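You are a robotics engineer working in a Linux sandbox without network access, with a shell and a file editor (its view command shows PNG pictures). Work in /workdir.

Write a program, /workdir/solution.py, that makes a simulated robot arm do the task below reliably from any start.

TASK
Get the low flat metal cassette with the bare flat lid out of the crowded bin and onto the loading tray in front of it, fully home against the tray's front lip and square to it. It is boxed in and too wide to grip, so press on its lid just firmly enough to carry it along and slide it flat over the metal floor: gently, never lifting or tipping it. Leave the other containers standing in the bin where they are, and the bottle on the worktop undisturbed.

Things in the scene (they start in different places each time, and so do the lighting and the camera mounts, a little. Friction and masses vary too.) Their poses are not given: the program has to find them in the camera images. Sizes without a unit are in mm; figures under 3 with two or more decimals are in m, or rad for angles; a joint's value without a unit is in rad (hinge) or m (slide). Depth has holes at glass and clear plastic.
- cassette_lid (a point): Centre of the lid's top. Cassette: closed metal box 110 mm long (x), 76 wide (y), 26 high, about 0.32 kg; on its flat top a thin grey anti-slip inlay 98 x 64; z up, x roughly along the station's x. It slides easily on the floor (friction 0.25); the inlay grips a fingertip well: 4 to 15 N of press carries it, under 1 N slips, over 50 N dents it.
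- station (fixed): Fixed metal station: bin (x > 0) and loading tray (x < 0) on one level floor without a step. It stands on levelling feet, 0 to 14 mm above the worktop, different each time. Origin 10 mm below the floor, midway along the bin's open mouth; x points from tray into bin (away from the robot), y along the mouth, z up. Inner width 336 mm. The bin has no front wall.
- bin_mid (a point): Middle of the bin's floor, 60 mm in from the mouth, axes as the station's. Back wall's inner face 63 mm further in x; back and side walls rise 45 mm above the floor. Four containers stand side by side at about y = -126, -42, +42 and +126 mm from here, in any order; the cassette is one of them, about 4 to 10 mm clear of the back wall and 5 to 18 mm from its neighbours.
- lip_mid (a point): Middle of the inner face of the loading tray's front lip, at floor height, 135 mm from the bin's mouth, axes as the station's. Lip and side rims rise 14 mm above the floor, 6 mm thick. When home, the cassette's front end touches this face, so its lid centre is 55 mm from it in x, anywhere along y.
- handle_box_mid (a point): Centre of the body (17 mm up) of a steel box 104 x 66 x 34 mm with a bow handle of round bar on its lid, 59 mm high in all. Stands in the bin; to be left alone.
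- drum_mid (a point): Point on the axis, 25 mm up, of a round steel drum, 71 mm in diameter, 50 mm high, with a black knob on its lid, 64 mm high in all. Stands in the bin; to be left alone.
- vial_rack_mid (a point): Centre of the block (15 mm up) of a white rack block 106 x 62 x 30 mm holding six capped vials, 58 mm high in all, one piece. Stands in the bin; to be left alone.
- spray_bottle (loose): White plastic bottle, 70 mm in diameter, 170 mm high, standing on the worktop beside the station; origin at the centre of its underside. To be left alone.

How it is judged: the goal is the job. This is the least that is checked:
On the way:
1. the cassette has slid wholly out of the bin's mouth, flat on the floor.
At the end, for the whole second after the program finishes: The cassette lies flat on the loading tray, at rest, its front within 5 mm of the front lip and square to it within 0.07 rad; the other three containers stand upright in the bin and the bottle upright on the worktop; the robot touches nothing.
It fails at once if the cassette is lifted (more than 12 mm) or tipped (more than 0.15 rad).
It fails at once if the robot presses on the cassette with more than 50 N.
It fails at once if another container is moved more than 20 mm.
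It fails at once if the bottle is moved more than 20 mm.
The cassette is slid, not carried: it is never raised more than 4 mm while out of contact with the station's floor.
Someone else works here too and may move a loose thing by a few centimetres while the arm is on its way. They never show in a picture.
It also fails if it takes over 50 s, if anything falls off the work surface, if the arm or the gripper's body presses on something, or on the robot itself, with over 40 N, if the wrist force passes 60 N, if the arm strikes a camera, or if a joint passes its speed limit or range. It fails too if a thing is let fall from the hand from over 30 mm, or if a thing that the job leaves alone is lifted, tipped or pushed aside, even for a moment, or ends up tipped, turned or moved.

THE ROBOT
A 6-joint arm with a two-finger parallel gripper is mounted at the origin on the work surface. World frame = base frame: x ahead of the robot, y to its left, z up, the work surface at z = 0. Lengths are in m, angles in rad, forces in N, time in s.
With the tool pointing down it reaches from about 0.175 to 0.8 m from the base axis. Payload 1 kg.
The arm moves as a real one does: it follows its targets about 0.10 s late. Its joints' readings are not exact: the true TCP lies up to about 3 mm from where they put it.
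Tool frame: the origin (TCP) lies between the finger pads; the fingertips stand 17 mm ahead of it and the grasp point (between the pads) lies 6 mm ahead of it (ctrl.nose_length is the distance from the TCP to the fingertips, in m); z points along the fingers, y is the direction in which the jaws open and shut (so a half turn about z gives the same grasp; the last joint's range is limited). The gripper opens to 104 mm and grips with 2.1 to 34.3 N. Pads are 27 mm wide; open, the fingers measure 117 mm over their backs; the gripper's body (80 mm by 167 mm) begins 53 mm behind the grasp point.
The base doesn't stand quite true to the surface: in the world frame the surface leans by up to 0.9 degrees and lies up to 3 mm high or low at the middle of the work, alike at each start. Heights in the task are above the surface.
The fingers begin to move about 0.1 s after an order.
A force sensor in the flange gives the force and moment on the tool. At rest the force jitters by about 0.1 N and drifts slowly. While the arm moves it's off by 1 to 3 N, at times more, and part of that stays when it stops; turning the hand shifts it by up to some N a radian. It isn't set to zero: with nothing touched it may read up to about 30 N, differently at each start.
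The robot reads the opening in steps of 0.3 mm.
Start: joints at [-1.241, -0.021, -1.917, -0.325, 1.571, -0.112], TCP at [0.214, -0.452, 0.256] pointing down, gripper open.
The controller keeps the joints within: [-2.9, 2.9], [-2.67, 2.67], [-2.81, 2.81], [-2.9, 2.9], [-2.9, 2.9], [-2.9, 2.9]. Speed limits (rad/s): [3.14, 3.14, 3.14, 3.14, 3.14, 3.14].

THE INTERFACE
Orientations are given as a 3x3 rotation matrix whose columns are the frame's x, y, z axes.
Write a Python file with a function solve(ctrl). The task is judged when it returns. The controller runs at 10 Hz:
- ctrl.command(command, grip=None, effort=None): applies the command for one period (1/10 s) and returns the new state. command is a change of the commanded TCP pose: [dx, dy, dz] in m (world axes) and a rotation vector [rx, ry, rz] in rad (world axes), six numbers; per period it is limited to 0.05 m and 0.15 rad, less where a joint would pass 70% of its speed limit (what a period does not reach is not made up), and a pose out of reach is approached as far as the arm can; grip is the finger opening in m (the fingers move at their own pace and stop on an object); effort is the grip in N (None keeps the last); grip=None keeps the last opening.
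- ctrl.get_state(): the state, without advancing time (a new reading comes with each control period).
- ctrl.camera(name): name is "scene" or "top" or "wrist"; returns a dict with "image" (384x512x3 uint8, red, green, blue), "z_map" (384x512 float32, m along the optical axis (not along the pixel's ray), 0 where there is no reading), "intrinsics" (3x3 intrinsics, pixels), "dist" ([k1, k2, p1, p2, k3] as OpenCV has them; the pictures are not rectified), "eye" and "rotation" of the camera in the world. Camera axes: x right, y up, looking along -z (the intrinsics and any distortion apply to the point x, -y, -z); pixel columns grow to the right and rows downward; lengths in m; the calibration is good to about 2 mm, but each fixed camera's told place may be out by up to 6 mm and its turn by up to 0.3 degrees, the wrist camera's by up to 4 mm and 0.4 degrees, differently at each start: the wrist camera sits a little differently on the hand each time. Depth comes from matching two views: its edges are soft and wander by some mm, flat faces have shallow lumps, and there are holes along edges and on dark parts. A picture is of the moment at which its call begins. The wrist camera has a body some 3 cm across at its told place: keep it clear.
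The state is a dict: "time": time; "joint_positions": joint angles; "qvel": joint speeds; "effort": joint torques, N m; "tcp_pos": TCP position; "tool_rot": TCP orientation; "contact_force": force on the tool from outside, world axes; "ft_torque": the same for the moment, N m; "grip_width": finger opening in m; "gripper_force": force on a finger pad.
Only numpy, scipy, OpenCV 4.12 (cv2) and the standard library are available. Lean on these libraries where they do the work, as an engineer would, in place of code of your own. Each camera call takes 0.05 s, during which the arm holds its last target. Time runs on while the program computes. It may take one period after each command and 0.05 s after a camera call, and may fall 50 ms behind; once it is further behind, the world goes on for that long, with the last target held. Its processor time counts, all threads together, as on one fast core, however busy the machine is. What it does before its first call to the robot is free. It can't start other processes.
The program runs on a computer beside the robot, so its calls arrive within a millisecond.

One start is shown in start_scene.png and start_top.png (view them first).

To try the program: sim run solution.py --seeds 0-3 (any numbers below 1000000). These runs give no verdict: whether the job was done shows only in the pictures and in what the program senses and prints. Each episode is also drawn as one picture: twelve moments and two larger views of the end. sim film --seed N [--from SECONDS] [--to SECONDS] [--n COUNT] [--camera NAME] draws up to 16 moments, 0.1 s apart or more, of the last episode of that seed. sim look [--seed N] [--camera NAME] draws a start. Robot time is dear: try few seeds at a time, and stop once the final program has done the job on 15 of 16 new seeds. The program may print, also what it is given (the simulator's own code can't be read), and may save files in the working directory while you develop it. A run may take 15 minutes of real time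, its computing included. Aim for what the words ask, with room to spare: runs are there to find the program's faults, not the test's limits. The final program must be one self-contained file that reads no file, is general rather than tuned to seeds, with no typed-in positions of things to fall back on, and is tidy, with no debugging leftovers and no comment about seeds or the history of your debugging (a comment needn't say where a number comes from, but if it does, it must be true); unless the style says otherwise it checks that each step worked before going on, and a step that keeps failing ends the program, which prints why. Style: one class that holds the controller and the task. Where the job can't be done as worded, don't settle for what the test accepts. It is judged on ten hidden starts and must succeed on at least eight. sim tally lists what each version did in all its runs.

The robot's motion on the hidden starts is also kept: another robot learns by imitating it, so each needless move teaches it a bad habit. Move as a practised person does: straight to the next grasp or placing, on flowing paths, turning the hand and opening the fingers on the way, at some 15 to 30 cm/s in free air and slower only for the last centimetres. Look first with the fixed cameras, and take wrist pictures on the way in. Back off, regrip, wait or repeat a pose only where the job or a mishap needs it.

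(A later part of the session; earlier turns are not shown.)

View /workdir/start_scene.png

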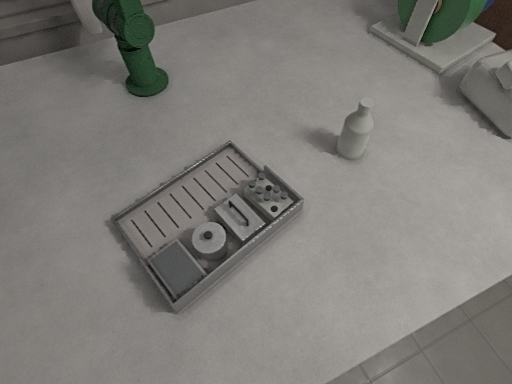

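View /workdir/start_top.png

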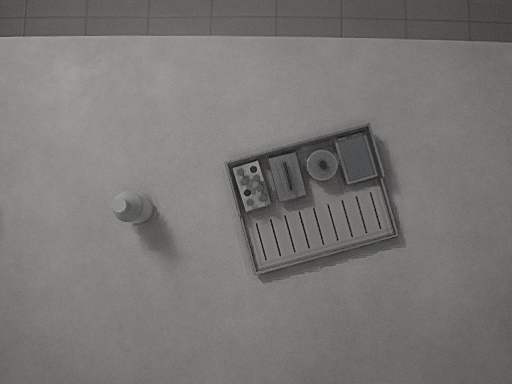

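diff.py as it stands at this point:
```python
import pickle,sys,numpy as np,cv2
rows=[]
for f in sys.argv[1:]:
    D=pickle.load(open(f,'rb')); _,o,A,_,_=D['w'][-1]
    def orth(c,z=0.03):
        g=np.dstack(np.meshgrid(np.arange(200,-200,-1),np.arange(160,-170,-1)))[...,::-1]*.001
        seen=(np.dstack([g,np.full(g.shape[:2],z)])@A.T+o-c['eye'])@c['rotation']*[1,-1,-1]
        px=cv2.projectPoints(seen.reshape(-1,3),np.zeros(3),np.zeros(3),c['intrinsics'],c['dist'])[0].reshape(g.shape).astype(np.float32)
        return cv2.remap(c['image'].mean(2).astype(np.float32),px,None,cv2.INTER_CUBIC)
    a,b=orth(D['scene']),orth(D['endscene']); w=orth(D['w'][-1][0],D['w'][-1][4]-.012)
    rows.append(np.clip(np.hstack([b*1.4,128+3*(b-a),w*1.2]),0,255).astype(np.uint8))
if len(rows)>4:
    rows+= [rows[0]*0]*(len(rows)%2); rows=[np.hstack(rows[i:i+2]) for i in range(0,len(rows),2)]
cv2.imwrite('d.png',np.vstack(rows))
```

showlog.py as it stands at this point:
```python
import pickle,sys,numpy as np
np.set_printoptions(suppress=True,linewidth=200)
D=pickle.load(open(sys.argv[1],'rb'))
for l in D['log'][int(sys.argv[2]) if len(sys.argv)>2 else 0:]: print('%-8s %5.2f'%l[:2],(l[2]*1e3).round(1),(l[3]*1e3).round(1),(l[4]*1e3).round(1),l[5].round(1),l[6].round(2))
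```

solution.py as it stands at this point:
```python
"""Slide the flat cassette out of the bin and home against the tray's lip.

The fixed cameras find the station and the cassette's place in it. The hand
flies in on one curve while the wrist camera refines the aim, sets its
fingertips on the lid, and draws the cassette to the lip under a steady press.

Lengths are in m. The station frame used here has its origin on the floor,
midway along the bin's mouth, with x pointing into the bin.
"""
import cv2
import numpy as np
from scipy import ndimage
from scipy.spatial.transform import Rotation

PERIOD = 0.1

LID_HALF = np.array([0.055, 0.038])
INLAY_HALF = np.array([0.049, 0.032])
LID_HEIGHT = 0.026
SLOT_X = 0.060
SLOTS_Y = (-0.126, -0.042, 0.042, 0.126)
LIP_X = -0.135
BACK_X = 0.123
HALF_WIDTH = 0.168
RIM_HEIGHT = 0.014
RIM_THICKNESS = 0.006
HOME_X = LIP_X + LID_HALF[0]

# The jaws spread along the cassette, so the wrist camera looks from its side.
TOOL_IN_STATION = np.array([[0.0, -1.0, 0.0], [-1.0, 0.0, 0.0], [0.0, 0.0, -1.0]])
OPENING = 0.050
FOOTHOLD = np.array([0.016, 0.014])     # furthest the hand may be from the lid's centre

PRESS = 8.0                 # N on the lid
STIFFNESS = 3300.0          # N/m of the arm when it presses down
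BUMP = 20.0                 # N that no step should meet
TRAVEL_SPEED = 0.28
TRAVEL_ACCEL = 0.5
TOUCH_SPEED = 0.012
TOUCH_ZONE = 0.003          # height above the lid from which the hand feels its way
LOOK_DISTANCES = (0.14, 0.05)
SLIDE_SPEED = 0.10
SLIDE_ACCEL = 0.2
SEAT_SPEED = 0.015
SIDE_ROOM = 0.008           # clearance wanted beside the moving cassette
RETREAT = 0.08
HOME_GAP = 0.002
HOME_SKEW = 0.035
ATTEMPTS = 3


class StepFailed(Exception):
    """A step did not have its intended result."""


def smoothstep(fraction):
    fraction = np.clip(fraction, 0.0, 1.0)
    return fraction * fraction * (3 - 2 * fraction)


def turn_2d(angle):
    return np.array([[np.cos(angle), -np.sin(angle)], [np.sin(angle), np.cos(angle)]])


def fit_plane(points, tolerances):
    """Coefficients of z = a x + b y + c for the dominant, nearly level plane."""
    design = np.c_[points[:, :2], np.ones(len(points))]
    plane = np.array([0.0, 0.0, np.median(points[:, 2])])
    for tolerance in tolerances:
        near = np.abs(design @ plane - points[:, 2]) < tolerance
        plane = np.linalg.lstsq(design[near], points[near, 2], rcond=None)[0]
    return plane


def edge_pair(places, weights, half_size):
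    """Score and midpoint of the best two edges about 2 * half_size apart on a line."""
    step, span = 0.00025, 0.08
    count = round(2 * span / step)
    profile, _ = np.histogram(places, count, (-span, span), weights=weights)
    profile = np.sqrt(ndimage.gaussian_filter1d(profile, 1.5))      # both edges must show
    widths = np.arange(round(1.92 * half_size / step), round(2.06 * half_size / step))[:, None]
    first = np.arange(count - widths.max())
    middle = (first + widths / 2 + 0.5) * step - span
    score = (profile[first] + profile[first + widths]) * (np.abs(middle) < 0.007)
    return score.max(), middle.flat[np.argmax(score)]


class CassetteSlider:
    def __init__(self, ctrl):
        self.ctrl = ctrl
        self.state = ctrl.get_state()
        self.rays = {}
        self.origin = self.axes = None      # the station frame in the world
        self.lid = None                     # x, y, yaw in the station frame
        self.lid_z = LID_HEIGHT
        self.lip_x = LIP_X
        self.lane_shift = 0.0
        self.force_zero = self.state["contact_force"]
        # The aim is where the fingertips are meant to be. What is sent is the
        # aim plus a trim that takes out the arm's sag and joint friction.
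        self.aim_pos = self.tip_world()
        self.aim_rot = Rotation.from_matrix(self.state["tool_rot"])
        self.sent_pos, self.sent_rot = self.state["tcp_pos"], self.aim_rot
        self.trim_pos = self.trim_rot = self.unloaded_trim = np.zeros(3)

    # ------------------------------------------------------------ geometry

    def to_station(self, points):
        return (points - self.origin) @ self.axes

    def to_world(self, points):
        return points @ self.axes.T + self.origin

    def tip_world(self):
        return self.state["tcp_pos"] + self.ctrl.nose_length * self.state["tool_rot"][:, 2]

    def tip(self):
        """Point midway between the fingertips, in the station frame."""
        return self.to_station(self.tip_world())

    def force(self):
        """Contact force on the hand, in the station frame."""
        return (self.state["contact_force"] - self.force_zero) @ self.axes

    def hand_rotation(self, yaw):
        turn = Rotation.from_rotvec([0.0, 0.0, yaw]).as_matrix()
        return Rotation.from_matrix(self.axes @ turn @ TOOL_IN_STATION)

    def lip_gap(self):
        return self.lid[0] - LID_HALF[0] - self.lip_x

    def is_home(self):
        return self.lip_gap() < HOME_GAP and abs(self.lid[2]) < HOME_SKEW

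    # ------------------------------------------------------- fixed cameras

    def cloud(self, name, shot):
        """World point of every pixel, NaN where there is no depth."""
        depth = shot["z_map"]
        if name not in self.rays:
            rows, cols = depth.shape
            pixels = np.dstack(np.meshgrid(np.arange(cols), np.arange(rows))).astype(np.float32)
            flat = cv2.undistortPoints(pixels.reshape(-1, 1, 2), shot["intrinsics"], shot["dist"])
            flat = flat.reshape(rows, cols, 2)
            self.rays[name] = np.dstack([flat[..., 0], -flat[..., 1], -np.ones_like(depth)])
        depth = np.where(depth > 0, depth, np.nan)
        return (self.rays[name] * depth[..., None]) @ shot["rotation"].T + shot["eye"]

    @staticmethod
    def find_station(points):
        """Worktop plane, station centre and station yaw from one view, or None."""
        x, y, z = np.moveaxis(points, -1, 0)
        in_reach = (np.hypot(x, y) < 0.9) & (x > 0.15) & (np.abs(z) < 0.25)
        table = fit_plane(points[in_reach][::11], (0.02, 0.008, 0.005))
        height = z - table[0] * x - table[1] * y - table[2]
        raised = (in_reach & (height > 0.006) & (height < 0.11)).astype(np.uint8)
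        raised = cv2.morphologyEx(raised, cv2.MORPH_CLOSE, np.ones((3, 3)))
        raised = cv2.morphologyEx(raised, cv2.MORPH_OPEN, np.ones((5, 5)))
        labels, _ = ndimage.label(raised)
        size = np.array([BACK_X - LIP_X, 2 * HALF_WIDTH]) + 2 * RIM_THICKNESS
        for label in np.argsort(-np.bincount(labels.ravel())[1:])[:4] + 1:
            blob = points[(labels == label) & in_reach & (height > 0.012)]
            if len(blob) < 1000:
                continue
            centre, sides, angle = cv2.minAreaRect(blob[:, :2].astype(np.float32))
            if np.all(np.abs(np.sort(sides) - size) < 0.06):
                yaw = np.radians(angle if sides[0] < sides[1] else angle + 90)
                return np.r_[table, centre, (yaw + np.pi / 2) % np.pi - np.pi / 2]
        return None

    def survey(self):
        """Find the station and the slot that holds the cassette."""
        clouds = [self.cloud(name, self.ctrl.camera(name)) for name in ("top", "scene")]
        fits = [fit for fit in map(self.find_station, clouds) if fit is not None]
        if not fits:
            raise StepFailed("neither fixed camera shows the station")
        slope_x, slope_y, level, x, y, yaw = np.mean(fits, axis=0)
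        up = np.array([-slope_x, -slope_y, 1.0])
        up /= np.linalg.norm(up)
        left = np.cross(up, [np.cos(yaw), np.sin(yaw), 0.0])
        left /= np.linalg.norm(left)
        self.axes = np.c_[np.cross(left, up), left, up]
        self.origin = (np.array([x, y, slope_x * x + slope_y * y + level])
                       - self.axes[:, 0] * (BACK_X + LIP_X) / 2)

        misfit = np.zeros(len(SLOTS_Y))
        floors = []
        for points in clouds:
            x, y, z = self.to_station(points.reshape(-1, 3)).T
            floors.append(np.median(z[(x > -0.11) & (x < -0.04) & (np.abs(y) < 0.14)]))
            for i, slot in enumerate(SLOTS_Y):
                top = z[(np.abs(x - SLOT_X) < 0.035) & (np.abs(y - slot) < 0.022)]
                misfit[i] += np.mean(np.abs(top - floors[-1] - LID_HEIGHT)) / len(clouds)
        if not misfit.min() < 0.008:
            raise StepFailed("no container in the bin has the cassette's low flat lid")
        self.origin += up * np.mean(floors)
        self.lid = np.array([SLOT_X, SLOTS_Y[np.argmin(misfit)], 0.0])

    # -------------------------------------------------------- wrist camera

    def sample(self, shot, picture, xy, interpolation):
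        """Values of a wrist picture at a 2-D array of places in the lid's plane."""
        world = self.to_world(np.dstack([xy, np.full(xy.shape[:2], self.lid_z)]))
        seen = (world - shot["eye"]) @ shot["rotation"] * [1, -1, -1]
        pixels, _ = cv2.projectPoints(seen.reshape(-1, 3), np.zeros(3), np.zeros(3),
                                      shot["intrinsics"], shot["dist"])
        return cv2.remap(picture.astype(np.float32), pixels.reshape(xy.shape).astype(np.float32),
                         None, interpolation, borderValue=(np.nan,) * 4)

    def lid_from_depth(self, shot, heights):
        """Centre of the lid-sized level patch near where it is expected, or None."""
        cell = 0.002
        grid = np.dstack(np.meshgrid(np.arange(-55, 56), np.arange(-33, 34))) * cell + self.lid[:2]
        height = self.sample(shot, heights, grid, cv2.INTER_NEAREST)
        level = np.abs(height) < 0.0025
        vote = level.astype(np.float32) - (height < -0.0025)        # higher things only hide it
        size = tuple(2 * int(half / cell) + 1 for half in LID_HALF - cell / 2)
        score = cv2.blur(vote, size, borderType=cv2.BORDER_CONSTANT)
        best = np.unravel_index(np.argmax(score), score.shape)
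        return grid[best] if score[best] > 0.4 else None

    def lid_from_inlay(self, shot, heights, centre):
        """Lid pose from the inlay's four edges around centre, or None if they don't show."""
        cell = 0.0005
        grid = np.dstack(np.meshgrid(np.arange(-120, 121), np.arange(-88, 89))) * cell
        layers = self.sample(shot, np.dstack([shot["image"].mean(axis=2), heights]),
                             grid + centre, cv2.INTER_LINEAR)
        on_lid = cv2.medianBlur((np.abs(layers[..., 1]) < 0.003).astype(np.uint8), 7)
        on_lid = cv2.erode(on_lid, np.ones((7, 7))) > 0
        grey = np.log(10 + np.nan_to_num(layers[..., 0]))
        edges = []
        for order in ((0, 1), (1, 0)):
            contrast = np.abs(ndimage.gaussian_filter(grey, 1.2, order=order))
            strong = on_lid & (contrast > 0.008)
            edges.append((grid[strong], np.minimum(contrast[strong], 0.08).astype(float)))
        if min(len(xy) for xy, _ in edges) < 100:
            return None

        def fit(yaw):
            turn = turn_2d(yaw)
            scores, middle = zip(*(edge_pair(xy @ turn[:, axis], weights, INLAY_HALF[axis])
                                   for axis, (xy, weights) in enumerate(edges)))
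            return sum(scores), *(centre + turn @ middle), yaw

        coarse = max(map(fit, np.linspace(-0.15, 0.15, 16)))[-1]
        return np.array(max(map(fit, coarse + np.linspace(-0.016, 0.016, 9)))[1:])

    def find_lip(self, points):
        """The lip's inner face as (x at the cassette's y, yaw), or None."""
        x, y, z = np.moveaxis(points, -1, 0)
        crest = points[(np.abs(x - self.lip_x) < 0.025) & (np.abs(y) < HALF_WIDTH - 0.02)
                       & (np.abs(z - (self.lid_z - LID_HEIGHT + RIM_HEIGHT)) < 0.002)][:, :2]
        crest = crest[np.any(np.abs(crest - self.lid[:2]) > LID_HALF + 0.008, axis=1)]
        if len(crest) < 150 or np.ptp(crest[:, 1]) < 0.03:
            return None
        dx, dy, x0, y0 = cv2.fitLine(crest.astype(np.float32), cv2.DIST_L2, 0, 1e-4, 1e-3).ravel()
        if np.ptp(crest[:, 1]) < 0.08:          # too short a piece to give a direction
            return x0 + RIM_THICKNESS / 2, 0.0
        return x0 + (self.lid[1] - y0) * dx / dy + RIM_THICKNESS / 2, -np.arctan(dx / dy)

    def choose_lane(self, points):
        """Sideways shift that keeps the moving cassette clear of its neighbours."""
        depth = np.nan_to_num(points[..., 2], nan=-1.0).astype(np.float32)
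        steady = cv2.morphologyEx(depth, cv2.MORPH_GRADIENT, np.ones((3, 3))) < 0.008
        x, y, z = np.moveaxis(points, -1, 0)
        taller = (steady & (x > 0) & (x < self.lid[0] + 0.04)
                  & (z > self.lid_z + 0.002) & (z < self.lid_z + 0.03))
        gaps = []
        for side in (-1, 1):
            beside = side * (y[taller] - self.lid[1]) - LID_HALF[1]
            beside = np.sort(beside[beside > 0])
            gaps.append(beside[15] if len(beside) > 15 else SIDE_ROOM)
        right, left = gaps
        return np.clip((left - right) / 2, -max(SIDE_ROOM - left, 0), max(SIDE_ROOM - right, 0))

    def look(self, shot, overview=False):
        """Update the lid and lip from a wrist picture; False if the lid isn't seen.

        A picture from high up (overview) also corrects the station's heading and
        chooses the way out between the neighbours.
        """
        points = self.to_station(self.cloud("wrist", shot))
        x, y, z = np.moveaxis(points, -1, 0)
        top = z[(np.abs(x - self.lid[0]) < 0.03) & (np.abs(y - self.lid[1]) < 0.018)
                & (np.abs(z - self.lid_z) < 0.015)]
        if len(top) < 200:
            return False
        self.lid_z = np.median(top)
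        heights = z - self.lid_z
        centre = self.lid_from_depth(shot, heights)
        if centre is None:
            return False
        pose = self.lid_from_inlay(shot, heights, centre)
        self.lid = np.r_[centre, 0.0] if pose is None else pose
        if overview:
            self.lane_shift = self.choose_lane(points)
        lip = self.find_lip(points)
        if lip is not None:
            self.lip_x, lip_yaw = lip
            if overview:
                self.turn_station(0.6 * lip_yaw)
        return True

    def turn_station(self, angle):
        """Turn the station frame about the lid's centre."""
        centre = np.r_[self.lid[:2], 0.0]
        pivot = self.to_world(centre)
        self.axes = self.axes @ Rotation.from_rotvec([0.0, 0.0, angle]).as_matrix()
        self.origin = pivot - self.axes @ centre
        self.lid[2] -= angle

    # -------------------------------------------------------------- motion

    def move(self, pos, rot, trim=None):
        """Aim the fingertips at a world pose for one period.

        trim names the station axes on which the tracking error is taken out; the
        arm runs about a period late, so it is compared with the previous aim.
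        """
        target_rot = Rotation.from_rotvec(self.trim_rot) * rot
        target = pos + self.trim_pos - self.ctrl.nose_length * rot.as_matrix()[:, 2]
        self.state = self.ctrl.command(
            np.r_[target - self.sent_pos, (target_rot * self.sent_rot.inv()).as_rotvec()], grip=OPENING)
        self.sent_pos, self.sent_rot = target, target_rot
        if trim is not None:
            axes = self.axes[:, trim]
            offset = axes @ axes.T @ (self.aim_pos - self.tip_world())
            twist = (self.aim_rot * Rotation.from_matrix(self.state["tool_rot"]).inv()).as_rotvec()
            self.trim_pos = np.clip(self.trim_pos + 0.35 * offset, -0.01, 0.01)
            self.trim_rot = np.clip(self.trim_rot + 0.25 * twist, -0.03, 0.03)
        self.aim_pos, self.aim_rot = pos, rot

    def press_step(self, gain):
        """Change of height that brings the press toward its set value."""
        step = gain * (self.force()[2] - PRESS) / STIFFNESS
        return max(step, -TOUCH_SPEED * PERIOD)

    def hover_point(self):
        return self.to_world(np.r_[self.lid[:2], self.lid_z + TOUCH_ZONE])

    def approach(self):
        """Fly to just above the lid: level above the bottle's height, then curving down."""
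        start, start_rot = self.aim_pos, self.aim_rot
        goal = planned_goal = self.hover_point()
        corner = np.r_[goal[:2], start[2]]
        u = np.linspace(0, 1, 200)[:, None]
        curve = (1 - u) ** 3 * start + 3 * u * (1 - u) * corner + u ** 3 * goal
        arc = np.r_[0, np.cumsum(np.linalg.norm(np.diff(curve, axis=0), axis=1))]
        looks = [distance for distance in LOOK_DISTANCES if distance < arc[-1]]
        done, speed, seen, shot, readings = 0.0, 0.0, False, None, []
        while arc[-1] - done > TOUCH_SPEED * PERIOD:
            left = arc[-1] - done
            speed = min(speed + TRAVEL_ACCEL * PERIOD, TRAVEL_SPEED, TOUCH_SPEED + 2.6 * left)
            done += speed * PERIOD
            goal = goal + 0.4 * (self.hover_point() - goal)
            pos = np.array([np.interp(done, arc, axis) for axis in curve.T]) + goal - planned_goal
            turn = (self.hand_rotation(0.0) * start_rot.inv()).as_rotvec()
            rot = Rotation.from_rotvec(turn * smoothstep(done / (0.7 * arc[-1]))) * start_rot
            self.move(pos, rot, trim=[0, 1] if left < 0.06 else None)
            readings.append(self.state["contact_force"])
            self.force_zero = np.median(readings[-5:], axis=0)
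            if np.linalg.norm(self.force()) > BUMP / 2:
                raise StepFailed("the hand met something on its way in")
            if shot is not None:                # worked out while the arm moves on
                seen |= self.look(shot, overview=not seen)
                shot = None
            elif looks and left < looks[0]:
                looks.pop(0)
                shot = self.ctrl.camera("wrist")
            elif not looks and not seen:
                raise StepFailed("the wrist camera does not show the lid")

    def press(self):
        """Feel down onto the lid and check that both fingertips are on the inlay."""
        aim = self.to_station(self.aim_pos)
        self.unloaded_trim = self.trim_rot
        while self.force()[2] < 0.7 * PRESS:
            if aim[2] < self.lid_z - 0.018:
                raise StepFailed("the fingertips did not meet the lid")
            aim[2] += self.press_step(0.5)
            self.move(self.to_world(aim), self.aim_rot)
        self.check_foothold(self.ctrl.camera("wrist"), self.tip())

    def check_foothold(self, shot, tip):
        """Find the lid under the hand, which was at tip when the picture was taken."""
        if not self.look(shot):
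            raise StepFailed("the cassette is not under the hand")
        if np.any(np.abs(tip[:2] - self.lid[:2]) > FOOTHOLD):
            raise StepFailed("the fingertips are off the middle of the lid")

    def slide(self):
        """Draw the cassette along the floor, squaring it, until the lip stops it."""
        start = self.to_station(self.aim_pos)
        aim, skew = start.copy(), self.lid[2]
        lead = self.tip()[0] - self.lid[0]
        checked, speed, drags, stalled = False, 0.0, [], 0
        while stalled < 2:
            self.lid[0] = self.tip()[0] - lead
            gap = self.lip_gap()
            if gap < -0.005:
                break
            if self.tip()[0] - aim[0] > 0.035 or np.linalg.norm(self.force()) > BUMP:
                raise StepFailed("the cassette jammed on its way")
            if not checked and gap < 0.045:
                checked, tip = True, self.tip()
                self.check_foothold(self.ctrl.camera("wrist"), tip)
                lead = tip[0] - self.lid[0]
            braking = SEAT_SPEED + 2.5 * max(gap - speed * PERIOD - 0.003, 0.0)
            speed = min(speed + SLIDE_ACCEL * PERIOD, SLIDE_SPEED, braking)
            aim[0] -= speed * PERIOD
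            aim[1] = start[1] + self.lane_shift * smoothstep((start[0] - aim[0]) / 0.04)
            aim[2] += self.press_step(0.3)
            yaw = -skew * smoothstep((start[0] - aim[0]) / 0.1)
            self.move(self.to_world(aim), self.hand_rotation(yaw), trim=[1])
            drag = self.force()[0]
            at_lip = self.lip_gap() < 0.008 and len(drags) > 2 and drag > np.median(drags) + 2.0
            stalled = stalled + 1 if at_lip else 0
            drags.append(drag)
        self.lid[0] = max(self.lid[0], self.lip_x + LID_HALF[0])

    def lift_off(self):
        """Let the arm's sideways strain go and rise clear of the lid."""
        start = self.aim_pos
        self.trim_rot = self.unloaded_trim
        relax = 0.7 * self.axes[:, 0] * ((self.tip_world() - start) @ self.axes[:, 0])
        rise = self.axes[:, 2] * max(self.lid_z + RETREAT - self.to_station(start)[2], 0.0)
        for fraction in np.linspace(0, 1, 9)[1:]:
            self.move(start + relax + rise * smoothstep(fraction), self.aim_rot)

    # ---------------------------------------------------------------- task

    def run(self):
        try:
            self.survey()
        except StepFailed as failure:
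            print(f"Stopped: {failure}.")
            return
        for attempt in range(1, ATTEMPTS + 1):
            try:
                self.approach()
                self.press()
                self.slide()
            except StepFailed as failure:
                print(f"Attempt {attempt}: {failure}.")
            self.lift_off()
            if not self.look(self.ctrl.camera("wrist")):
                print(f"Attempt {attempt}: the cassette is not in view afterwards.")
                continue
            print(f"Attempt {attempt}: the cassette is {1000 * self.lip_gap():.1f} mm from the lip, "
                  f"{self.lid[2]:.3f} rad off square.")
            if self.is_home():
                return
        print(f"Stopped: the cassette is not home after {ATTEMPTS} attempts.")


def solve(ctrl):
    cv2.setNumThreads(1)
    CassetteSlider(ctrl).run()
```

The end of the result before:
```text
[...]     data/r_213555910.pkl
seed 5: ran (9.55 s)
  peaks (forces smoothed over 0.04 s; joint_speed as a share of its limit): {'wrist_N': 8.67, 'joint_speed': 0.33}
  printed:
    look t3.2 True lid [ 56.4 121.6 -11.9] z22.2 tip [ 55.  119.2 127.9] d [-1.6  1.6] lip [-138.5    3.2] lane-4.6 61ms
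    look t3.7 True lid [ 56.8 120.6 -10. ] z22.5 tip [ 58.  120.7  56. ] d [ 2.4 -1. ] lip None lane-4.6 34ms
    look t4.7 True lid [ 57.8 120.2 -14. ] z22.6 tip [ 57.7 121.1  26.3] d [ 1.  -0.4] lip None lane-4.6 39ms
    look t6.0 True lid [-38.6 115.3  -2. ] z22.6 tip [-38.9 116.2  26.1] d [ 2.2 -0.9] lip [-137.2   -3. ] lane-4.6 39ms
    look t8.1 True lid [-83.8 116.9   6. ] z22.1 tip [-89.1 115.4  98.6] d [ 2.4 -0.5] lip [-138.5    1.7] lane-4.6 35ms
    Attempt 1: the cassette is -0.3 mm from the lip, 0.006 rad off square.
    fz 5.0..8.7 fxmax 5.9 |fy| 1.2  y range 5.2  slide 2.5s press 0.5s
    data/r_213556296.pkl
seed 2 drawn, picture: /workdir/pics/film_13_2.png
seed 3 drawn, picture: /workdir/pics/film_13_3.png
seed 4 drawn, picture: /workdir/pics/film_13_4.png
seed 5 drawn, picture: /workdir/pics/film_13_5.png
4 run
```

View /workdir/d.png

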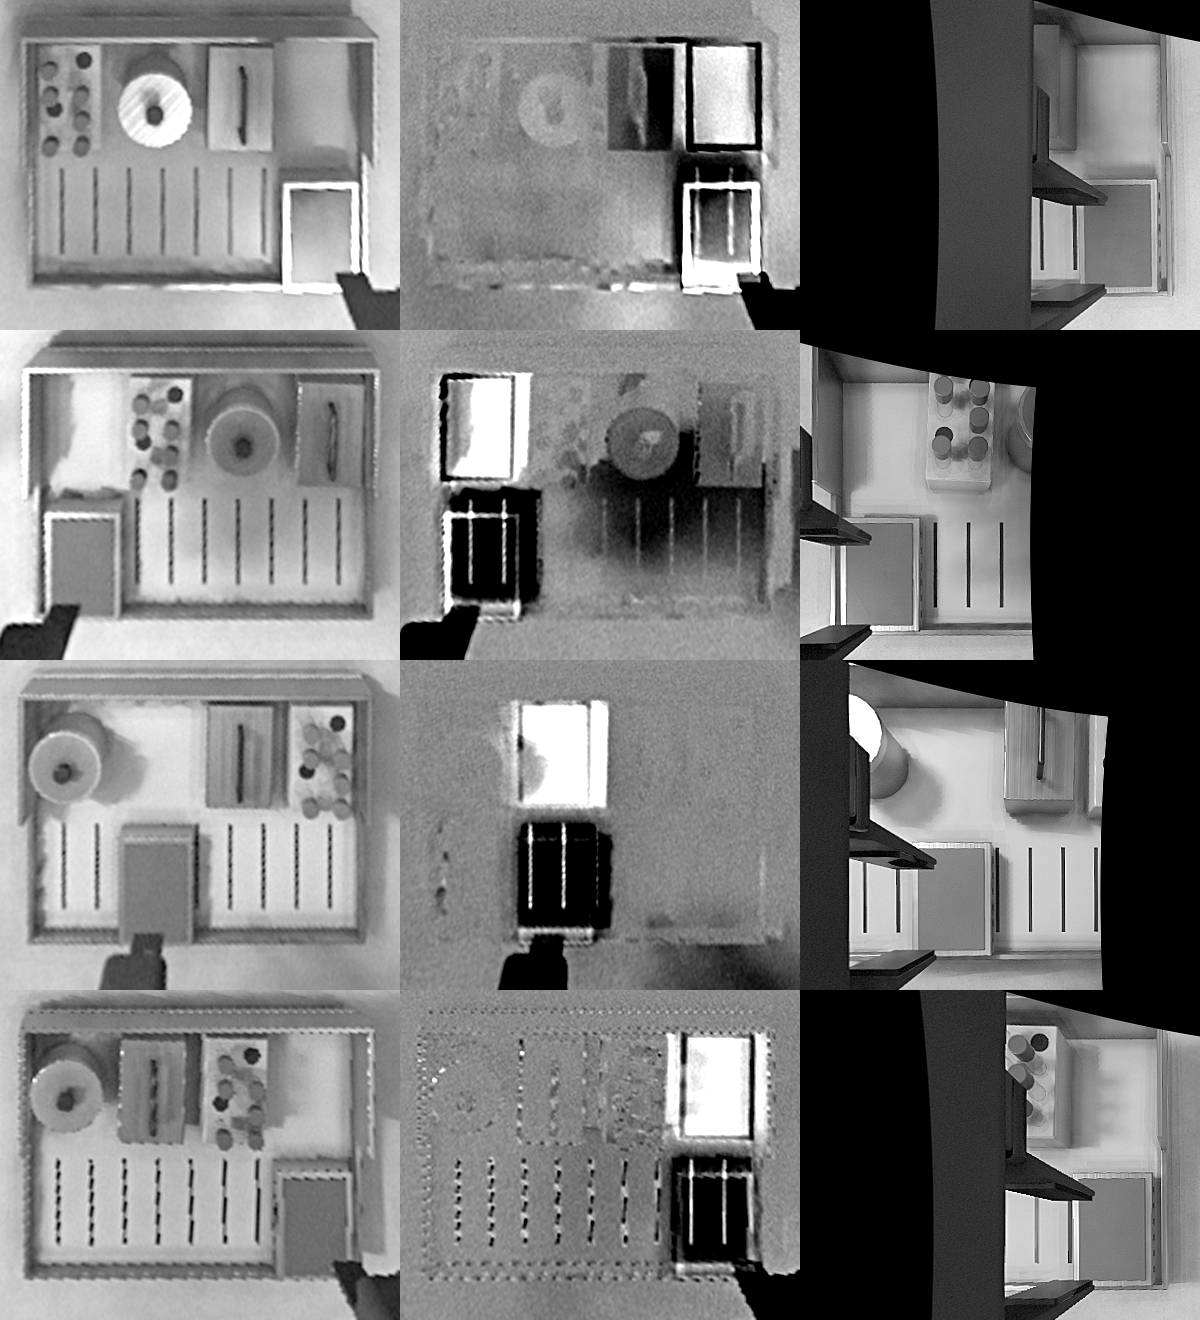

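```bash
cd /workdir; cat > ed2.py <<'E'
import re,textwrap
s=open('solution.py').read()
def rep(a,b):
    global s
    assert s.count(a)==1,a; s=s.replace(a,b)
rep("HOME_X = LIP_X + LID_HALF[0]\n","")
i=s.index("def smoothstep"); j=s.index("class CassetteSlider")
helpers=s[i:j]; s=s[:i]+s[j:]
for n in("smoothstep","turn_2d","fit_plane","edge_pair"): s=re.sub(r"\b%s\("%n,"self.%s("%n,s)
helpers=textwrap.indent(helpers.replace("\n\n\n","\n\n").replace("def ","@staticmethod\ndef "),"    ")
rep("    def to_station(self",helpers+"    def to_station(self")
rep("    @staticmethod\n    def find_station(points)","    def find_station(self, points)")
rep("""        checked, speed, drags""","""        squaring_run = max(0.7 * self.lip_gap(), 0.008)
        checked, speed, drags""")
rep("""            aim[1] = start[1] + self.lane_shift * self.smoothstep((start[0] - aim[0]) / 0.04)
""","""            drawn = start[0] - aim[0]
            aim[1] = start[1] + self.lane_shift * self.smoothstep(drawn / 0.04)
""")
rep("self.smoothstep((start[0] - aim[0]) / 0.1)","self.smoothstep(drawn / squaring_run)")
rep("""            if gap < -0.005:
                break""","""            if gap < -0.005:                    # the fingertips have skidded past home
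                break""")
rep("BUMP = 20.0                 # N that no step should meet","BUMP = 10.0                 # N beyond what a step should meet")
rep("> BUMP / 2:","> BUMP:")
rep("np.linalg.norm(self.force()) > BUMP:\n                raise StepFailed(\"the cassette jammed","np.linalg.norm(self.force()) > PRESS + BUMP:\n                raise StepFailed(\"the cassette jammed")
rep("""        self.lane_shift = 0.0
""","""        self.lane_shift = 0.0               # sideways move away from a close neighbour
""")
rep("""        start, start_rot = self.aim_pos, self.aim_rot
""","""        start, start_rot = self.aim_pos, self.aim_rot
        self.lane_shift = 0.0
""")
rep("""        \"\"\"Fly to just above the lid: level above the bottle's height, then curving down.\"\"\"""","""        \"\"\"Fly to just above the lid: across at the present height, then curving down.\"\"\"""")
rep("""        self.unloaded_trim = self.trim_rot
        while""","""        while""")
rep("""                raise StepFailed("the wrist camera does not show the lid")
""","""                raise StepFailed("the wrist camera does not show the lid")
        self.unloaded_trim = self.trim_rot
""")
rep("""            self.lid[0] = self.tip()[0] - lead
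            gap""","""            self.lid[:2] = self.tip()[:2] - lead
            gap""")
rep("lead = self.tip()[0] - self.lid[0]","lead = self.tip()[:2] - self.lid[:2]")
rep("lead = tip[0] - self.lid[0]","lead = tip[:2] - self.lid[:2]")
rep("""                checked, tip = True, self.tip()
                self.check_foothold(self.ctrl.camera("wrist"), tip)
                lead = tip[:2] - self.lid[:2]
""","""                checked, lead = True, self.foothold()
""")
rep("""        lead = self.tip()[:2] - self.lid[:2]
""","""        lead = self.foothold()
""")
rep("""        aim, skew = start.copy(), self.lid[2]
        lead = self.foothold()
""","""        lead = self.foothold()
        aim, skew = start.copy(), self.lid[2]
""")
i=s.index("        self.check_foothold("); j=s.index("    def slide")
s=s[:i]+'''
    def foothold(self):
        """Where the hand stands on the lid, from a fresh picture; it must be on the inlay."""
        if not self.look(self.ctrl.camera("wrist")):
            raise StepFailed("the cassette is not under the hand")
        offset = self.tip()[:2] - self.lid[:2]
        if np.any(np.abs(offset) > FOOTHOLD):
            raise StepFailed("the fingertips are off the middle of the lid")
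        return offset

'''+s[j:]
rep("Feel down onto the lid and check that both fingertips are on the inlay.","Feel down onto the lid until it carries most of the press.")
open('solution.py','w').write(s)
E
python3 ed2.py; rm data/r_*; cat solution.py tail.txt > dev.py
cat dev.py - > dev_retry.py <<'E'
_m=Dev.move
def mv(s,pos,rot,trim=None):
    _m(s,pos,rot,trim)
    if trim==[1] and not hasattr(s,'hit') and s.tip()[0]<0.03:
        s.hit=1; raise StepFailed('forced')
Dev.move=mv
E
sim run dev_retry.py --seeds 6; sim run dev.py --seeds 7-9; python3 diff.py data/r_*; cat solution.py | sed -n '/# ---.* motion/,$p'
```

View /workdir/d.png

```text
seed 6: ran (12.2 s)
  peaks (forces smoothed over 0.04 s; joint_speed as a share of its limit): {'wrist_N': 8.71, 'joint_speed': 0.33}
  printed:
    look t2.4 True lid [  60.7 -121.5   14.6] z21.2 tip [  57.3 -130.2  132.6] d [0.7 0.5] lip [-137.7    5.6] lane1.8 53ms
    look t2.8 True lid [  60.8 -122.2   18. ] z21.5 tip [  61.2 -124.5   56.1] d [2.1 1.3] lip [-136.4    0. ] lane1.8 33ms
    look t4.2 True lid [  62.1 -122.9   18. ] z21.8 tip [  62.  -121.9   21. ] d [-4.8  1.3] lip None lane1.8 35ms
    Attempt 1: forced.
    look t5.8 True lid [  19.2 -119.1   14. ] z21.4 tip [  20.3 -124.2   98.6] d [2.4 0.5] lip [-137.4   -2.3] lane1.8 39ms
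    Attempt 1: the cassette is 101.6 mm from the lip, 0.014 rad off square.
    look t6.3 True lid [  19.3 -119.3   11.8] z21.6 tip [  19.8 -122.2   60.3] d [ 2.1 -0.2] lip [-137.5    3.7] lane0.0 35ms
    look t7.8 True lid [  20.3 -120.1   14. ] z21.8 tip [  20.4 -119.4   21.1] d [1.  1.3] lip None lane0.0 35ms
    look t8.8 True lid [ -45.9 -120.3   -2. ] z21.9 tip [ -46.1 -119.7   21.1] d [ 2.2 -0. ] lip [-137.3    0. ] lane0.0 39ms
    look t10.8 True lid [ -82.9 -119.3   -2. ] z21.6 tip [ -89.2 -121.8   97.5] d [1.4 0.6] lip None lane0.0 39ms
    Attempt 2: the cassette is -0.6 mm from the lip, -0.002 rad off square.
    data/r_213609876.pkl
seed 6 drawn, picture: /workdir/pics/film_14_6.png
1 run
seed 7: ran (9.25 s)
  peaks (forces smoothed over 0.04 s; joint_speed as a share of its limit): {'wrist_N': 8.72, 'joint_speed': 0.35}
  printed:
    look t2.8 True lid [ 64.4 -44.5 -16.3] z25.5 tip [ 57.5 -47.4 129.1] d [ 0.4 -0.5] lip [-131.8   10.5] lane0.0 69ms
    look t3.2 True lid [ 65.4 -45.1 -14. ] z25.7 tip [ 64.3 -45.4  58.4] d [ 1.  -0.6] lip [-130.    0.] lane0.0 43ms
    look t4.4 True lid [ 67.  -45.7 -10. ] z25.9 tip [ 66.2 -45.   26.8] d [ 1.6 -0.5] lip None lane0.0 35ms
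    look t5.8 True lid [-39.3 -45.7  -2. ] z25.8 tip [-40.1 -45.   26.6] d [ 2. -0.] lip [-130.7   -2.8] lane0.0 35ms
    look t7.8 True lid [-77.5 -44.9  -2. ] z25.5 tip [-83.2 -45.1 101.5] d [2.3 0.9] lip [-131.4   -5.1] lane0.0 41ms
    Attempt 1: the cassette is -1.1 mm from the lip, -0.002 rad off square.
    fz 4.6..8.4 fxmax 6.0 |fy| 0.9  y range 0.5  slide 2.5s press 0.7s
    data/r_213620245.pkl
seed 8: ran (9.85 s)
  peaks (forces smoothed over 0.04 s; joint_speed as a share of its limit): {'wrist_N': 8.91, 'joint_speed': 0.28}
  printed:
    look t3.0 True lid [ 57.3  41.  -12.8] z25.5 tip [ 55.8  37.1 128.6] d [-0.7  1. ] lip [-135.1    4.6] lane0.0 64ms
    look t3.5 True lid [57.8 40.3 -6. ] z25.1 tip [58.2 39.  58.2] d [ 0.5 -0.8] lip [-133.2    0. ] lane0.0 36ms
    look t4.8 True lid [59.3 40.  -2. ] z25.1 tip [58.9 40.3 25.1] d [ 1.5 -0.3] lip None lane0.0 35ms
    look t6.2 True lid [-37.5  40.   -2. ] z25.1 tip [-38.   40.2  25. ] d [2.1 0.1] lip [-134.2   -3. ] lane0.0 39ms
    look t8.4 True lid [-81.7  41.2   2. ] z25.2 tip [-89.4  39.2 100.8] d [3.5 1.1] lip [-135.8    2.7] lane0.0 39ms
    Attempt 1: the cassette is -0.9 mm from the lip, 0.002 rad off square.
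    fz 4.4..8.4 fxmax 5.6 |fy| 1.1  y range 0.9  slide 2.7s press 0.8s
    data/r_213622036.pkl
seed 9: ran (9.55 s)
  peaks (forces smoothed over 0.04 s; joint_speed as a share of its limit): {'wrist_N': 8.76, 'joint_speed': 0.28}
  printed:
    look t3.0 True lid [ 54.9 124.1 -17.4] z25.6 tip [ 56.5 122.4 123.2] d [2.9 0.1] lip [-138.5   12.3] lane-5.3 69ms
    look t3.4 True lid [ 54.9 123.8  -2. ] z25.6 tip [ 56.7 123.1  66.8] d [ 2.  -0.3] lip None lane-5.3 33ms
    look t4.7 True lid [ 56.1 123.8  -6. ] z25.7 tip [ 55.8 124.4  26.1] d [ 1.2 -0. ] lip None lane-5.3 50ms
    look t6.0 True lid [-40.4 116.4  -6. ] z25.8 tip [-40.9 116.8  26.1] d [2.1 0.1] lip [-138.3    7.7] lane-5.3 44ms
    look t8.1 True lid [-84.9 118.8   6. ] z25.6 tip [-90.6 117.8 101.5] d [2.4 0.3] lip [-139.5   10.5] lane-5.3 35ms
    Attempt 1: the cassette is -0.4 mm from the lip, 0.006 rad off square.
    fz 4.7..8.5 fxmax 5.6 |fy| 1.3  y range 8.2  slide 2.5s press 0.7s
    data/r_213621565.pkl
seed 7 drawn, picture: /workdir/pics/film_17_7.png
seed 8 drawn, picture: /workdir/pics/film_17_8.png
seed 9 drawn, picture: /workdir/pics/film_17_9.png
3 run
    # -------------------------------------------------------------- motion

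    def move(self, pos, rot, trim=None):
        """Aim the fingertips at a world pose for one period.

        trim names the station axes on which the tracking error is taken out; the
        arm runs about a period late, so it is compared with the previous aim.
        """
        target_rot = Rotation.from_rotvec(self.trim_rot) * rot
        target = pos + self.trim_pos - self.ctrl.nose_length * rot.as_matrix()[:, 2]
        self.state = self.ctrl.command(
            np.r_[target - self.sent_pos, (target_rot * self.sent_rot.inv()).as_rotvec()], grip=OPENING)
        self.sent_pos, self.sent_rot = target, target_rot
        if trim is not None:
            axes = self.axes[:, trim]
            offset = axes @ axes.T @ (self.aim_pos - self.tip_world())
            twist = (self.aim_rot * Rotation.from_matrix(self.state["tool_rot"]).inv()).as_rotvec()
            self.trim_pos = np.clip(self.trim_pos + 0.35 * offset, -0.01, 0.01)
            self.trim_rot = np.clip(self.trim_rot + 0.25 * twist, -0.03, 0.03)
        self.aim_pos, self.aim_rot = pos, rot

    def press_step(self, gain):
        """Change of height that brings the press toward its set value."""
        step = gain * (self.force()[2] - PRESS) / STIFFNESS
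        return max(step, -TOUCH_SPEED * PERIOD)

    def hover_point(self):
        return self.to_world(np.r_[self.lid[:2], self.lid_z + TOUCH_ZONE])

    def approach(self):
        """Fly to just above the lid: across at the present height, then curving down."""
        start, start_rot = self.aim_pos, self.aim_rot
        self.lane_shift = 0.0
        goal = planned_goal = self.hover_point()
        corner = np.r_[goal[:2], start[2]]
        u = np.linspace(0, 1, 200)[:, None]
        curve = (1 - u) ** 3 * start + 3 * u * (1 - u) * corner + u ** 3 * goal
        arc = np.r_[0, np.cumsum(np.linalg.norm(np.diff(curve, axis=0), axis=1))]
        looks = [distance for distance in LOOK_DISTANCES if distance < arc[-1]]
        done, speed, seen, shot, readings = 0.0, 0.0, False, None, []
        while arc[-1] - done > TOUCH_SPEED * PERIOD:
            left = arc[-1] - done
            speed = min(speed + TRAVEL_ACCEL * PERIOD, TRAVEL_SPEED, TOUCH_SPEED + 2.6 * left)
            done += speed * PERIOD
            goal = goal + 0.4 * (self.hover_point() - goal)
            pos = np.array([np.interp(done, arc, axis) for axis in curve.T]) + goal - planned_goal
            turn = (self.hand_rotation(0.0) * start_rot.inv()).as_rotvec()
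            rot = Rotation.from_rotvec(turn * self.smoothstep(done / (0.7 * arc[-1]))) * start_rot
            self.move(pos, rot, trim=[0, 1] if left < 0.06 else None)
            readings.append(self.state["contact_force"])
            self.force_zero = np.median(readings[-5:], axis=0)
            if np.linalg.norm(self.force()) > BUMP:
                raise StepFailed("the hand met something on its way in")
            if shot is not None:                # worked out while the arm moves on
                seen |= self.look(shot, overview=not seen)
                shot = None
            elif looks and left < looks[0]:
                looks.pop(0)
                shot = self.ctrl.camera("wrist")
            elif not looks and not seen:
                raise StepFailed("the wrist camera does not show the lid")
        self.unloaded_trim = self.trim_rot

    def press(self):
        """Feel down onto the lid until it carries most of the press."""
        aim = self.to_station(self.aim_pos)
        while self.force()[2] < 0.7 * PRESS:
            if aim[2] < self.lid_z - 0.018:
                raise StepFailed("the fingertips did not meet the lid")
            aim[2] += self.press_step(0.5)
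            self.move(self.to_world(aim), self.aim_rot)

    def foothold(self):
        """Where the hand stands on the lid, from a fresh picture; it must be on the inlay."""
        if not self.look(self.ctrl.camera("wrist")):
            raise StepFailed("the cassette is not under the hand")
        offset = self.tip()[:2] - self.lid[:2]
        if np.any(np.abs(offset) > FOOTHOLD):
            raise StepFailed("the fingertips are off the middle of the lid")
        return offset

    def slide(self):
        """Draw the cassette along the floor, squaring it, until the lip stops it."""
        start = self.to_station(self.aim_pos)
        lead = self.foothold()
        aim, skew = start.copy(), self.lid[2]
        squaring_run = max(0.7 * self.lip_gap(), 0.008)
        checked, speed, drags, stalled = False, 0.0, [], 0
        while stalled < 2:
            self.lid[:2] = self.tip()[:2] - lead
            gap = self.lip_gap()
            if gap < -0.005:                    # the fingertips have skidded past home
                break
            if self.tip()[0] - aim[0] > 0.035 or np.linalg.norm(self.force()) > PRESS + BUMP:
                raise StepFailed("the cassette jammed on its way")
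            if not checked and gap < 0.045:
                checked, lead = True, self.foothold()
            braking = SEAT_SPEED + 2.5 * max(gap - speed * PERIOD - 0.003, 0.0)
            speed = min(speed + SLIDE_ACCEL * PERIOD, SLIDE_SPEED, braking)
            aim[0] -= speed * PERIOD
            drawn = start[0] - aim[0]
            aim[1] = start[1] + self.lane_shift * self.smoothstep(drawn / 0.04)
            aim[2] += self.press_step(0.3)
            yaw = -skew * self.smoothstep(drawn / squaring_run)
            self.move(self.to_world(aim), self.hand_rotation(yaw), trim=[1])
            drag = self.force()[0]
            at_lip = self.lip_gap() < 0.008 and len(drags) > 2 and drag > np.median(drags) + 2.0
            stalled = stalled + 1 if at_lip else 0
            drags.append(drag)
        self.lid[0] = max(self.lid[0], self.lip_x + LID_HALF[0])

    def lift_off(self):
        """Let the arm's sideways strain go and rise clear of the lid."""
        start = self.aim_pos
        self.trim_rot = self.unloaded_trim
        relax = 0.7 * self.axes[:, 0] * ((self.tip_world() - start) @ self.axes[:, 0])
        rise = self.axes[:, 2] * max(self.lid_z + RETREAT - self.to_station(start)[2], 0.0)
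        for fraction in np.linspace(0, 1, 9)[1:]:
            self.move(start + relax + rise * self.smoothstep(fraction), self.aim_rot)

    # ---------------------------------------------------------------- task

    def run(self):
        try:
            self.survey()
        except StepFailed as failure:
            print(f"Stopped: {failure}.")
            return
        for attempt in range(1, ATTEMPTS + 1):
            try:
                self.approach()
                self.press()
                self.slide()
            except StepFailed as failure:
                print(f"Attempt {attempt}: {failure}.")
            self.lift_off()
            if not self.look(self.ctrl.camera("wrist")):
                print(f"Attempt {attempt}: the cassette is not in view afterwards.")
                continue
            print(f"Attempt {attempt}: the cassette is {1000 * self.lip_gap():.1f} mm from the lip, "
                  f"{self.lid[2]:.3f} rad off square.")
            if self.is_home():
                return
        print(f"Stopped: the cassette is not home after {ATTEMPTS} attempts.")


def solve(ctrl):
    cv2.setNumThreads(1)
    CassetteSlider(ctrl).run()
```

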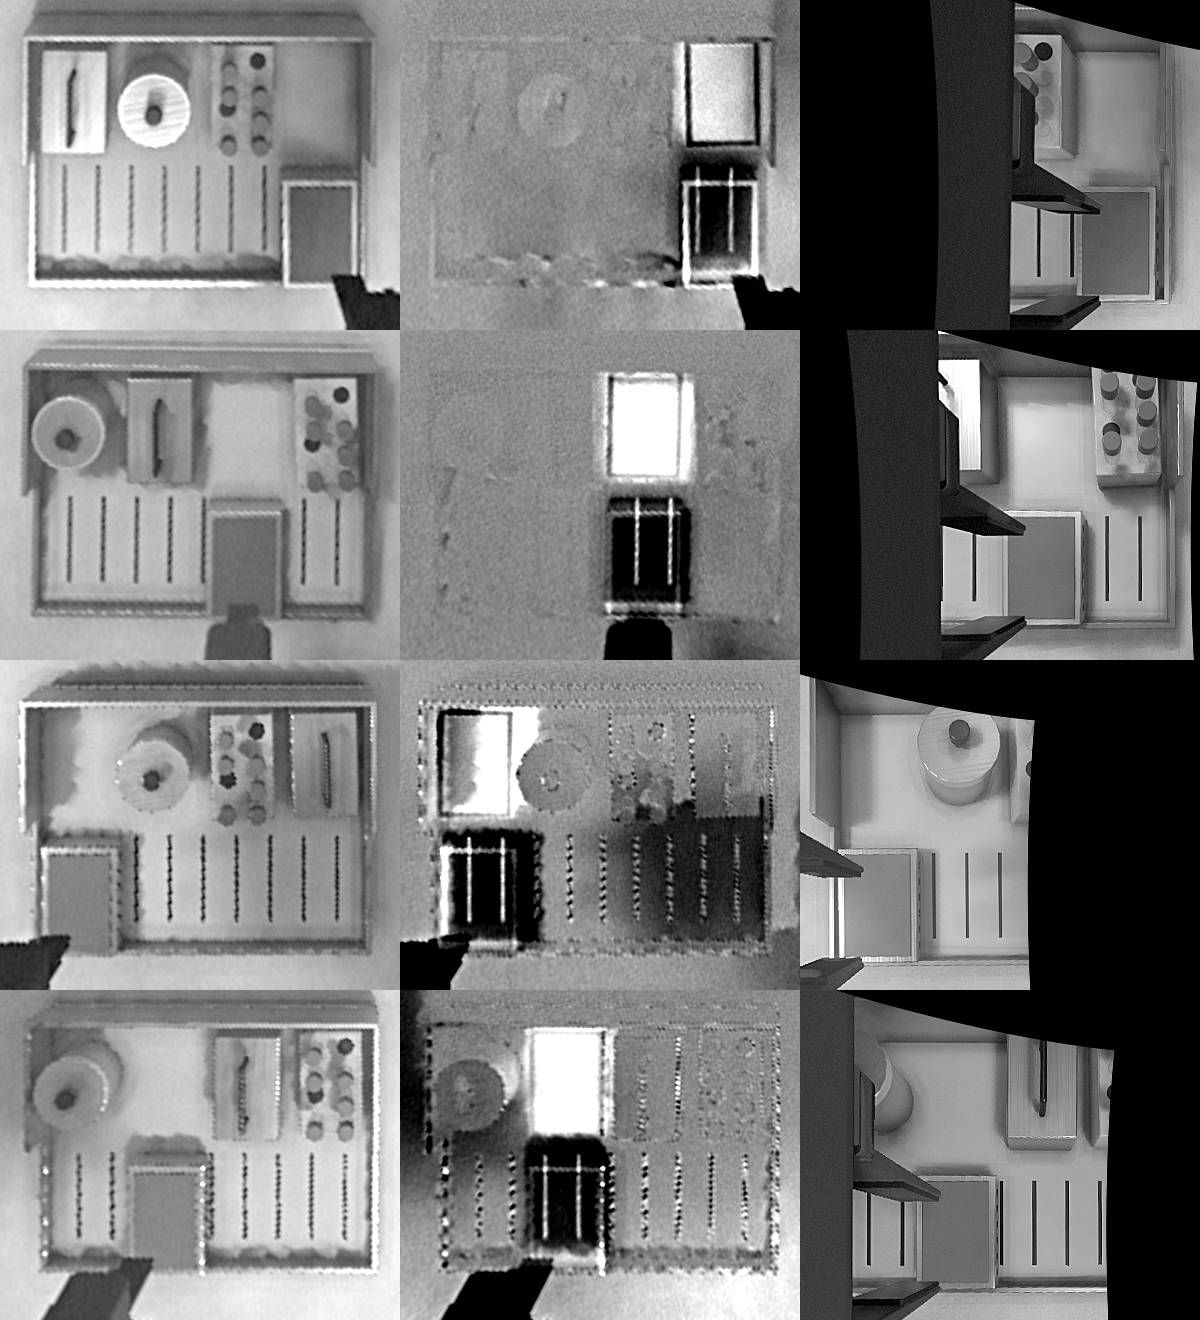

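```bash
cd /workdir; python3 showlog.py data/r_213621565.pkl 40; cat > t5.py <<'E'
exec(open('t4.py').read().split('rows=[]')[0])
for f in sys.argv[1:]:
    D=pickle.load(open(f,'rb')); r=CassetteSlider(C(D))
    for c,r.origin,r.axes,r.lid,r.lid_z in D['w'][:3]:
        P=r.to_station(r.cloud('wrist',c)); x,y,z=np.moveaxis(P,-1,0)
        st=cv2.morphologyEx(np.nan_to_num(z,nan=-1).astype(np.float32),cv2.MORPH_GRADIENT,np.ones((3,3)))<.008
        k=st&(x>0)&(x<r.lid[0]+.04)&(z>r.lid_z+.002)&(z<r.lid_z+.03); o=[]
        for s in(-1,1):
            b=s*(y[k]-r.lid[1])-.038; b=np.sort(b[b>0]); o.append(b[[0,15,100]]*1e3 if len(b)>100 else None)
        print(f,r.lid*1e3,*o)
E
python3 t5.py data/r_*
```

```text
press     4.30 [ 54.9 123.9  25.3] [ 55.  124.2  29.2] [0.2 0.1 0.7] [-0.3  0.5  0.5] [-0.04  0.03  0.02]
press     4.40 [ 54.9 123.9  24.1] [ 54.9 124.4  27.9] [0.2 0.2 0.8] [-0.4  0.9  0.1] [-0.05  0.03  0.04]
press     4.50 [ 54.9 123.9  23. ] [ 54.9 124.4  26.8] [0.2 0.2 0.9] [-0.5  0.5  0.3] [-0.04  0.04  0.04]
press     4.60 [ 54.9 123.9  21.8] [ 55.2 124.4  26.1] [-0.  -0.9  1.1] [-1.9  0.5  3.7] [-0.02  0.45  0.03]
press     4.70 [ 54.9 123.9  21.1] [ 55.8 124.4  26.1] [-0.3 -3.3  1.6] [-2.7  0.1  6.6] [-0.02  0.7   0.02]
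slide     4.85 [ 52.9 123.8  21. ] [ 56.1 124.4  26.1] [-0.5 -5.5  2. ] [-2.7  0.3  8. ] [-0.    0.73  0.01]
slide     4.95 [ 48.9 123.6  21. ] [ 55.3 124.5  26.3] [-0.5 -8.6  2.8] [2.1 0.  5.6] [-0.07 -0.28  0.02]
slide     5.05 [ 42.9 122.7  20.8] [ 51.5 124.7  26.3] [ 1.2 -7.9  0.6] [2.5 0.1 4.8] [-0.06 -0.28  0.02]
slide     5.15 [ 34.9 121.2  20.5] [ 45.6 124.5  26.2] [ 3.6 -6.7  0.6] [2.3 0.3 5.7] [-0.02 -0.24  0.01]
slide     5.25 [ 24.9 119.4  20.3] [ 37.6 123.7  26.2] [ 3.7 -5.5  1.8] [3.  0.1 5.9] [-0.01 -0.27  0.03]
slide     5.35 [ 14.9 118.6  20.1] [ 28.1 122.8  26.1] [ 3.1 -4.3  3.3] [3.2 0.9 5.7] [-0.   -0.26  0.02]
slide     5.45 [  4.9 118.6  19.9] [ 18.4 121.4  26.1] [ 2.6 -3.5  3. ] [3.4 1.1 6.3] [ 0.03 -0.24  0.01]
slide     5.55 [ -5.1 118.6  19.7] [  8.5 120.   26.1] [ 1.5 -3.   1.9] [3.6 0.6 7.2] [ 0.01 -0.26 -0.  ]
slide     5.65 [-15.1 118.6  19.7] [ -1.3 118.9  26.1] [ 0.7 -2.6  1. ] [2.4 0.2 6.8] [ 0.   -0.28  0.01]
slide     5.75 [-25.1 118.6  19.6] [-11.2 118.2  26.1] [ 0.1 -2.1  0.3] [ 3.  -0.1  7.3] [-0.01 -0.27  0.03]
slide     5.85 [-35.1 118.6  19.5] [-21.1 117.7  26.1] [-0.2 -1.8 -0.5] [2.8 1.3 6.3] [ 0.   -0.27  0.04]
slide     5.95 [-45.1 118.6  19.3] [-31.  117.3  26.1] [-0.3 -1.7 -1.4] [2.9 0.8 7.8] [-0.03 -0.29  0.04]
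slide     6.05 [-55.1 118.6  19.3] [-40.9 116.8  26.1] [-0.3 -1.6 -2.5] [3.9 0.7 7.2] [-0.01 -0.3   0.03]
slide     6.20 [-64.1 118.6  19.3] [-51.7 116.5  26.1] [-0.8 -1.4 -3.5] [3.4 0.6 6.3] [-0.06 -0.3   0.02]
slide     6.30 [-70.6 118.6  19.1] [-59.1 116.9  26.1] [-1.1 -1.3 -3. ] [ 2.9 -0.2  7.9] [-0.07 -0.26  0.01]
slide     6.40 [-75.9 118.6  19.1] [-65.5 117.4  26. ] [-1.7 -1.3 -2.2] [2.9 0.2 7.7] [-0.08 -0.27  0.04]
slide     6.50 [-79.8 118.6  19.1] [-70.7 117.8  26. ] [-2.  -1.  -1.5] [4.4 0.6 8.5] [-0.06 -0.28  0.01]
slide     6.60 [-82.9 118.6  19.1] [-74.7 118.2  26. ] [-2.  -0.7 -1. ] [3.  0.3 7.9] [-0.06 -0.28  0.03]
slide     6.70 [-85.1 118.6  19.1] [-77.7 118.4  26. ] [-1.7 -0.4 -0.6] [ 3.6 -0.1  7.9] [-0.09 -0.29  0.03]
slide     6.80 [-86.8 118.6  19.1] [-80.  118.6  26. ] [-1.1 -0.3 -0.3] [3.1 0.1 7.9] [-0.06 -0.28  0.01]
slide     6.90 [-88.3 118.6  19.1] [-81.7 118.7  26. ] [-0.5 -0.3 -0.2] [3.3 0.1 8.3] [-0.05 -0.27  0.03]
slide     7.00 [-89.8 118.6  19.1] [-83.2 118.8  26. ] [ 0.2 -0.3 -0.1] [2.5 0.  8.2] [-0.09 -0.28  0.03]
slide     7.10 [-91.3 118.6  19.1] [-84.6 118.9  26.1] [ 0.8 -0.6  0.2] [ 4.2 -0.3  6.5] [-0.09 -0.52  0.03]
slide     7.20 [-92.8 118.6  19. ] [-85.7 119.   26.1] [ 1.4 -2.6  3.1] [ 5.6 -0.3  4.7] [-0.06 -0.79  0.01]
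slide     7.30 [-94.3 118.6  18.7] [-86.9 118.9  26.2] [ 1.4 -3.3 -0.2] [5.6 0.4 5.2] [-0.05 -0.83  0.03]
lift_off  7.40 [-89.1 118.6  22.4] [-87.6 118.9  26.2] [ 1.8 -3.4  0.1] [5.3 0.2 4.9] [-0.03 -0.76  0.01]
lift_off  7.50 [-89.1 118.6  32.3] [-89.6 118.9  26.4] [2.3 3.7 1.5] [-0.4 -0.1 -1.5] [-0.03  0.04  0.03]
lift_off  7.60 [-89.1 118.6  46.2] [-91.5 118.4  33.9] [0.3 7.9 1.6] [-0.7  0.4 -0.9] [-0.04  0.04  0.02]
lift_off  7.70 [-89.1 118.6  62.2] [-91.7 118.3  47.3] [0.4 8.  1.6] [-0.3  0.4 -0.4] [-0.04  0.05  0.03]
lift_off  7.80 [-89.1 118.6  78.2] [-91.3 118.1  63. ] [0.3 7.1 1.6] [ 0.1  0.6 -1.3] [-0.05  0.03  0.04]
lift_off  7.90 [-89.1 118.6  92.2] [-91.1 118.   78.7] [0.2 6.3 1.6] [ 0.3  0.8 -0.8] [-0.06  0.05  0.04]
lift_off  8.00 [-89.1 118.6 102. ] [-90.8 117.9  92.2] [0.1 5.4 1.4] [-0.1  0.5 -0.3] [-0.04  0.01  0.03]
lift_off  8.10 [-89.1 118.6 105.8] [-90.6 117.8 101.5] [0.1 4.6 1.2] [-0.4 -0.1 -0.2] [-0.03  0.04  0.03]
data/r_213609876.pkl [  60.7 -121.5   14.6] [5.9 6.1 7.2] [12.  12.6 13.9]
data/r_213609876.pkl [  60.8 -122.2   18. ] [4.5 5.2 5.9] [12.8 13.4 14. ]
data/r_213609876.pkl [  62.1 -122.9   18. ] [4.6 4.9 5.3] None
data/r_213620245.pkl [ 64.4 -44.5 -16.3] [12.7 14.3 16. ] [11.4 11.9 12.7]
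data/r_213620245.pkl [ 65.4 -45.1 -14. ] [12.3 13.  14.2] [11.3 12.  12.7]
data/r_213620245.pkl [ 67.  -45.7 -10. ] [12.1 12.6 13.6] None
data/r_213621565.pkl [ 54.9 124.1 -17.4] [12.2 12.6 15. ] [1.9 2.4 2.9]
data/r_213621565.pkl [ 54.9 123.8  -2. ] [11.2 11.8 13.1] [2.6 2.9 3.4]
data/r_213621565.pkl [ 56.1 123.8  -6. ] [10.  10.6 11.7] None
data/r_213622036.pkl [ 57.3  41.  -12.8] [11.9 12.9 13.8] [11.7 12.1 13.5]
data/r_213622036.pkl [57.8 40.3 -6. ] [11.5 11.7 12.4] [11.6 12.3 13. ]
data/r_213622036.pkl [59.3 40.  -2. ] [11.3 11.8 12.1] None
```

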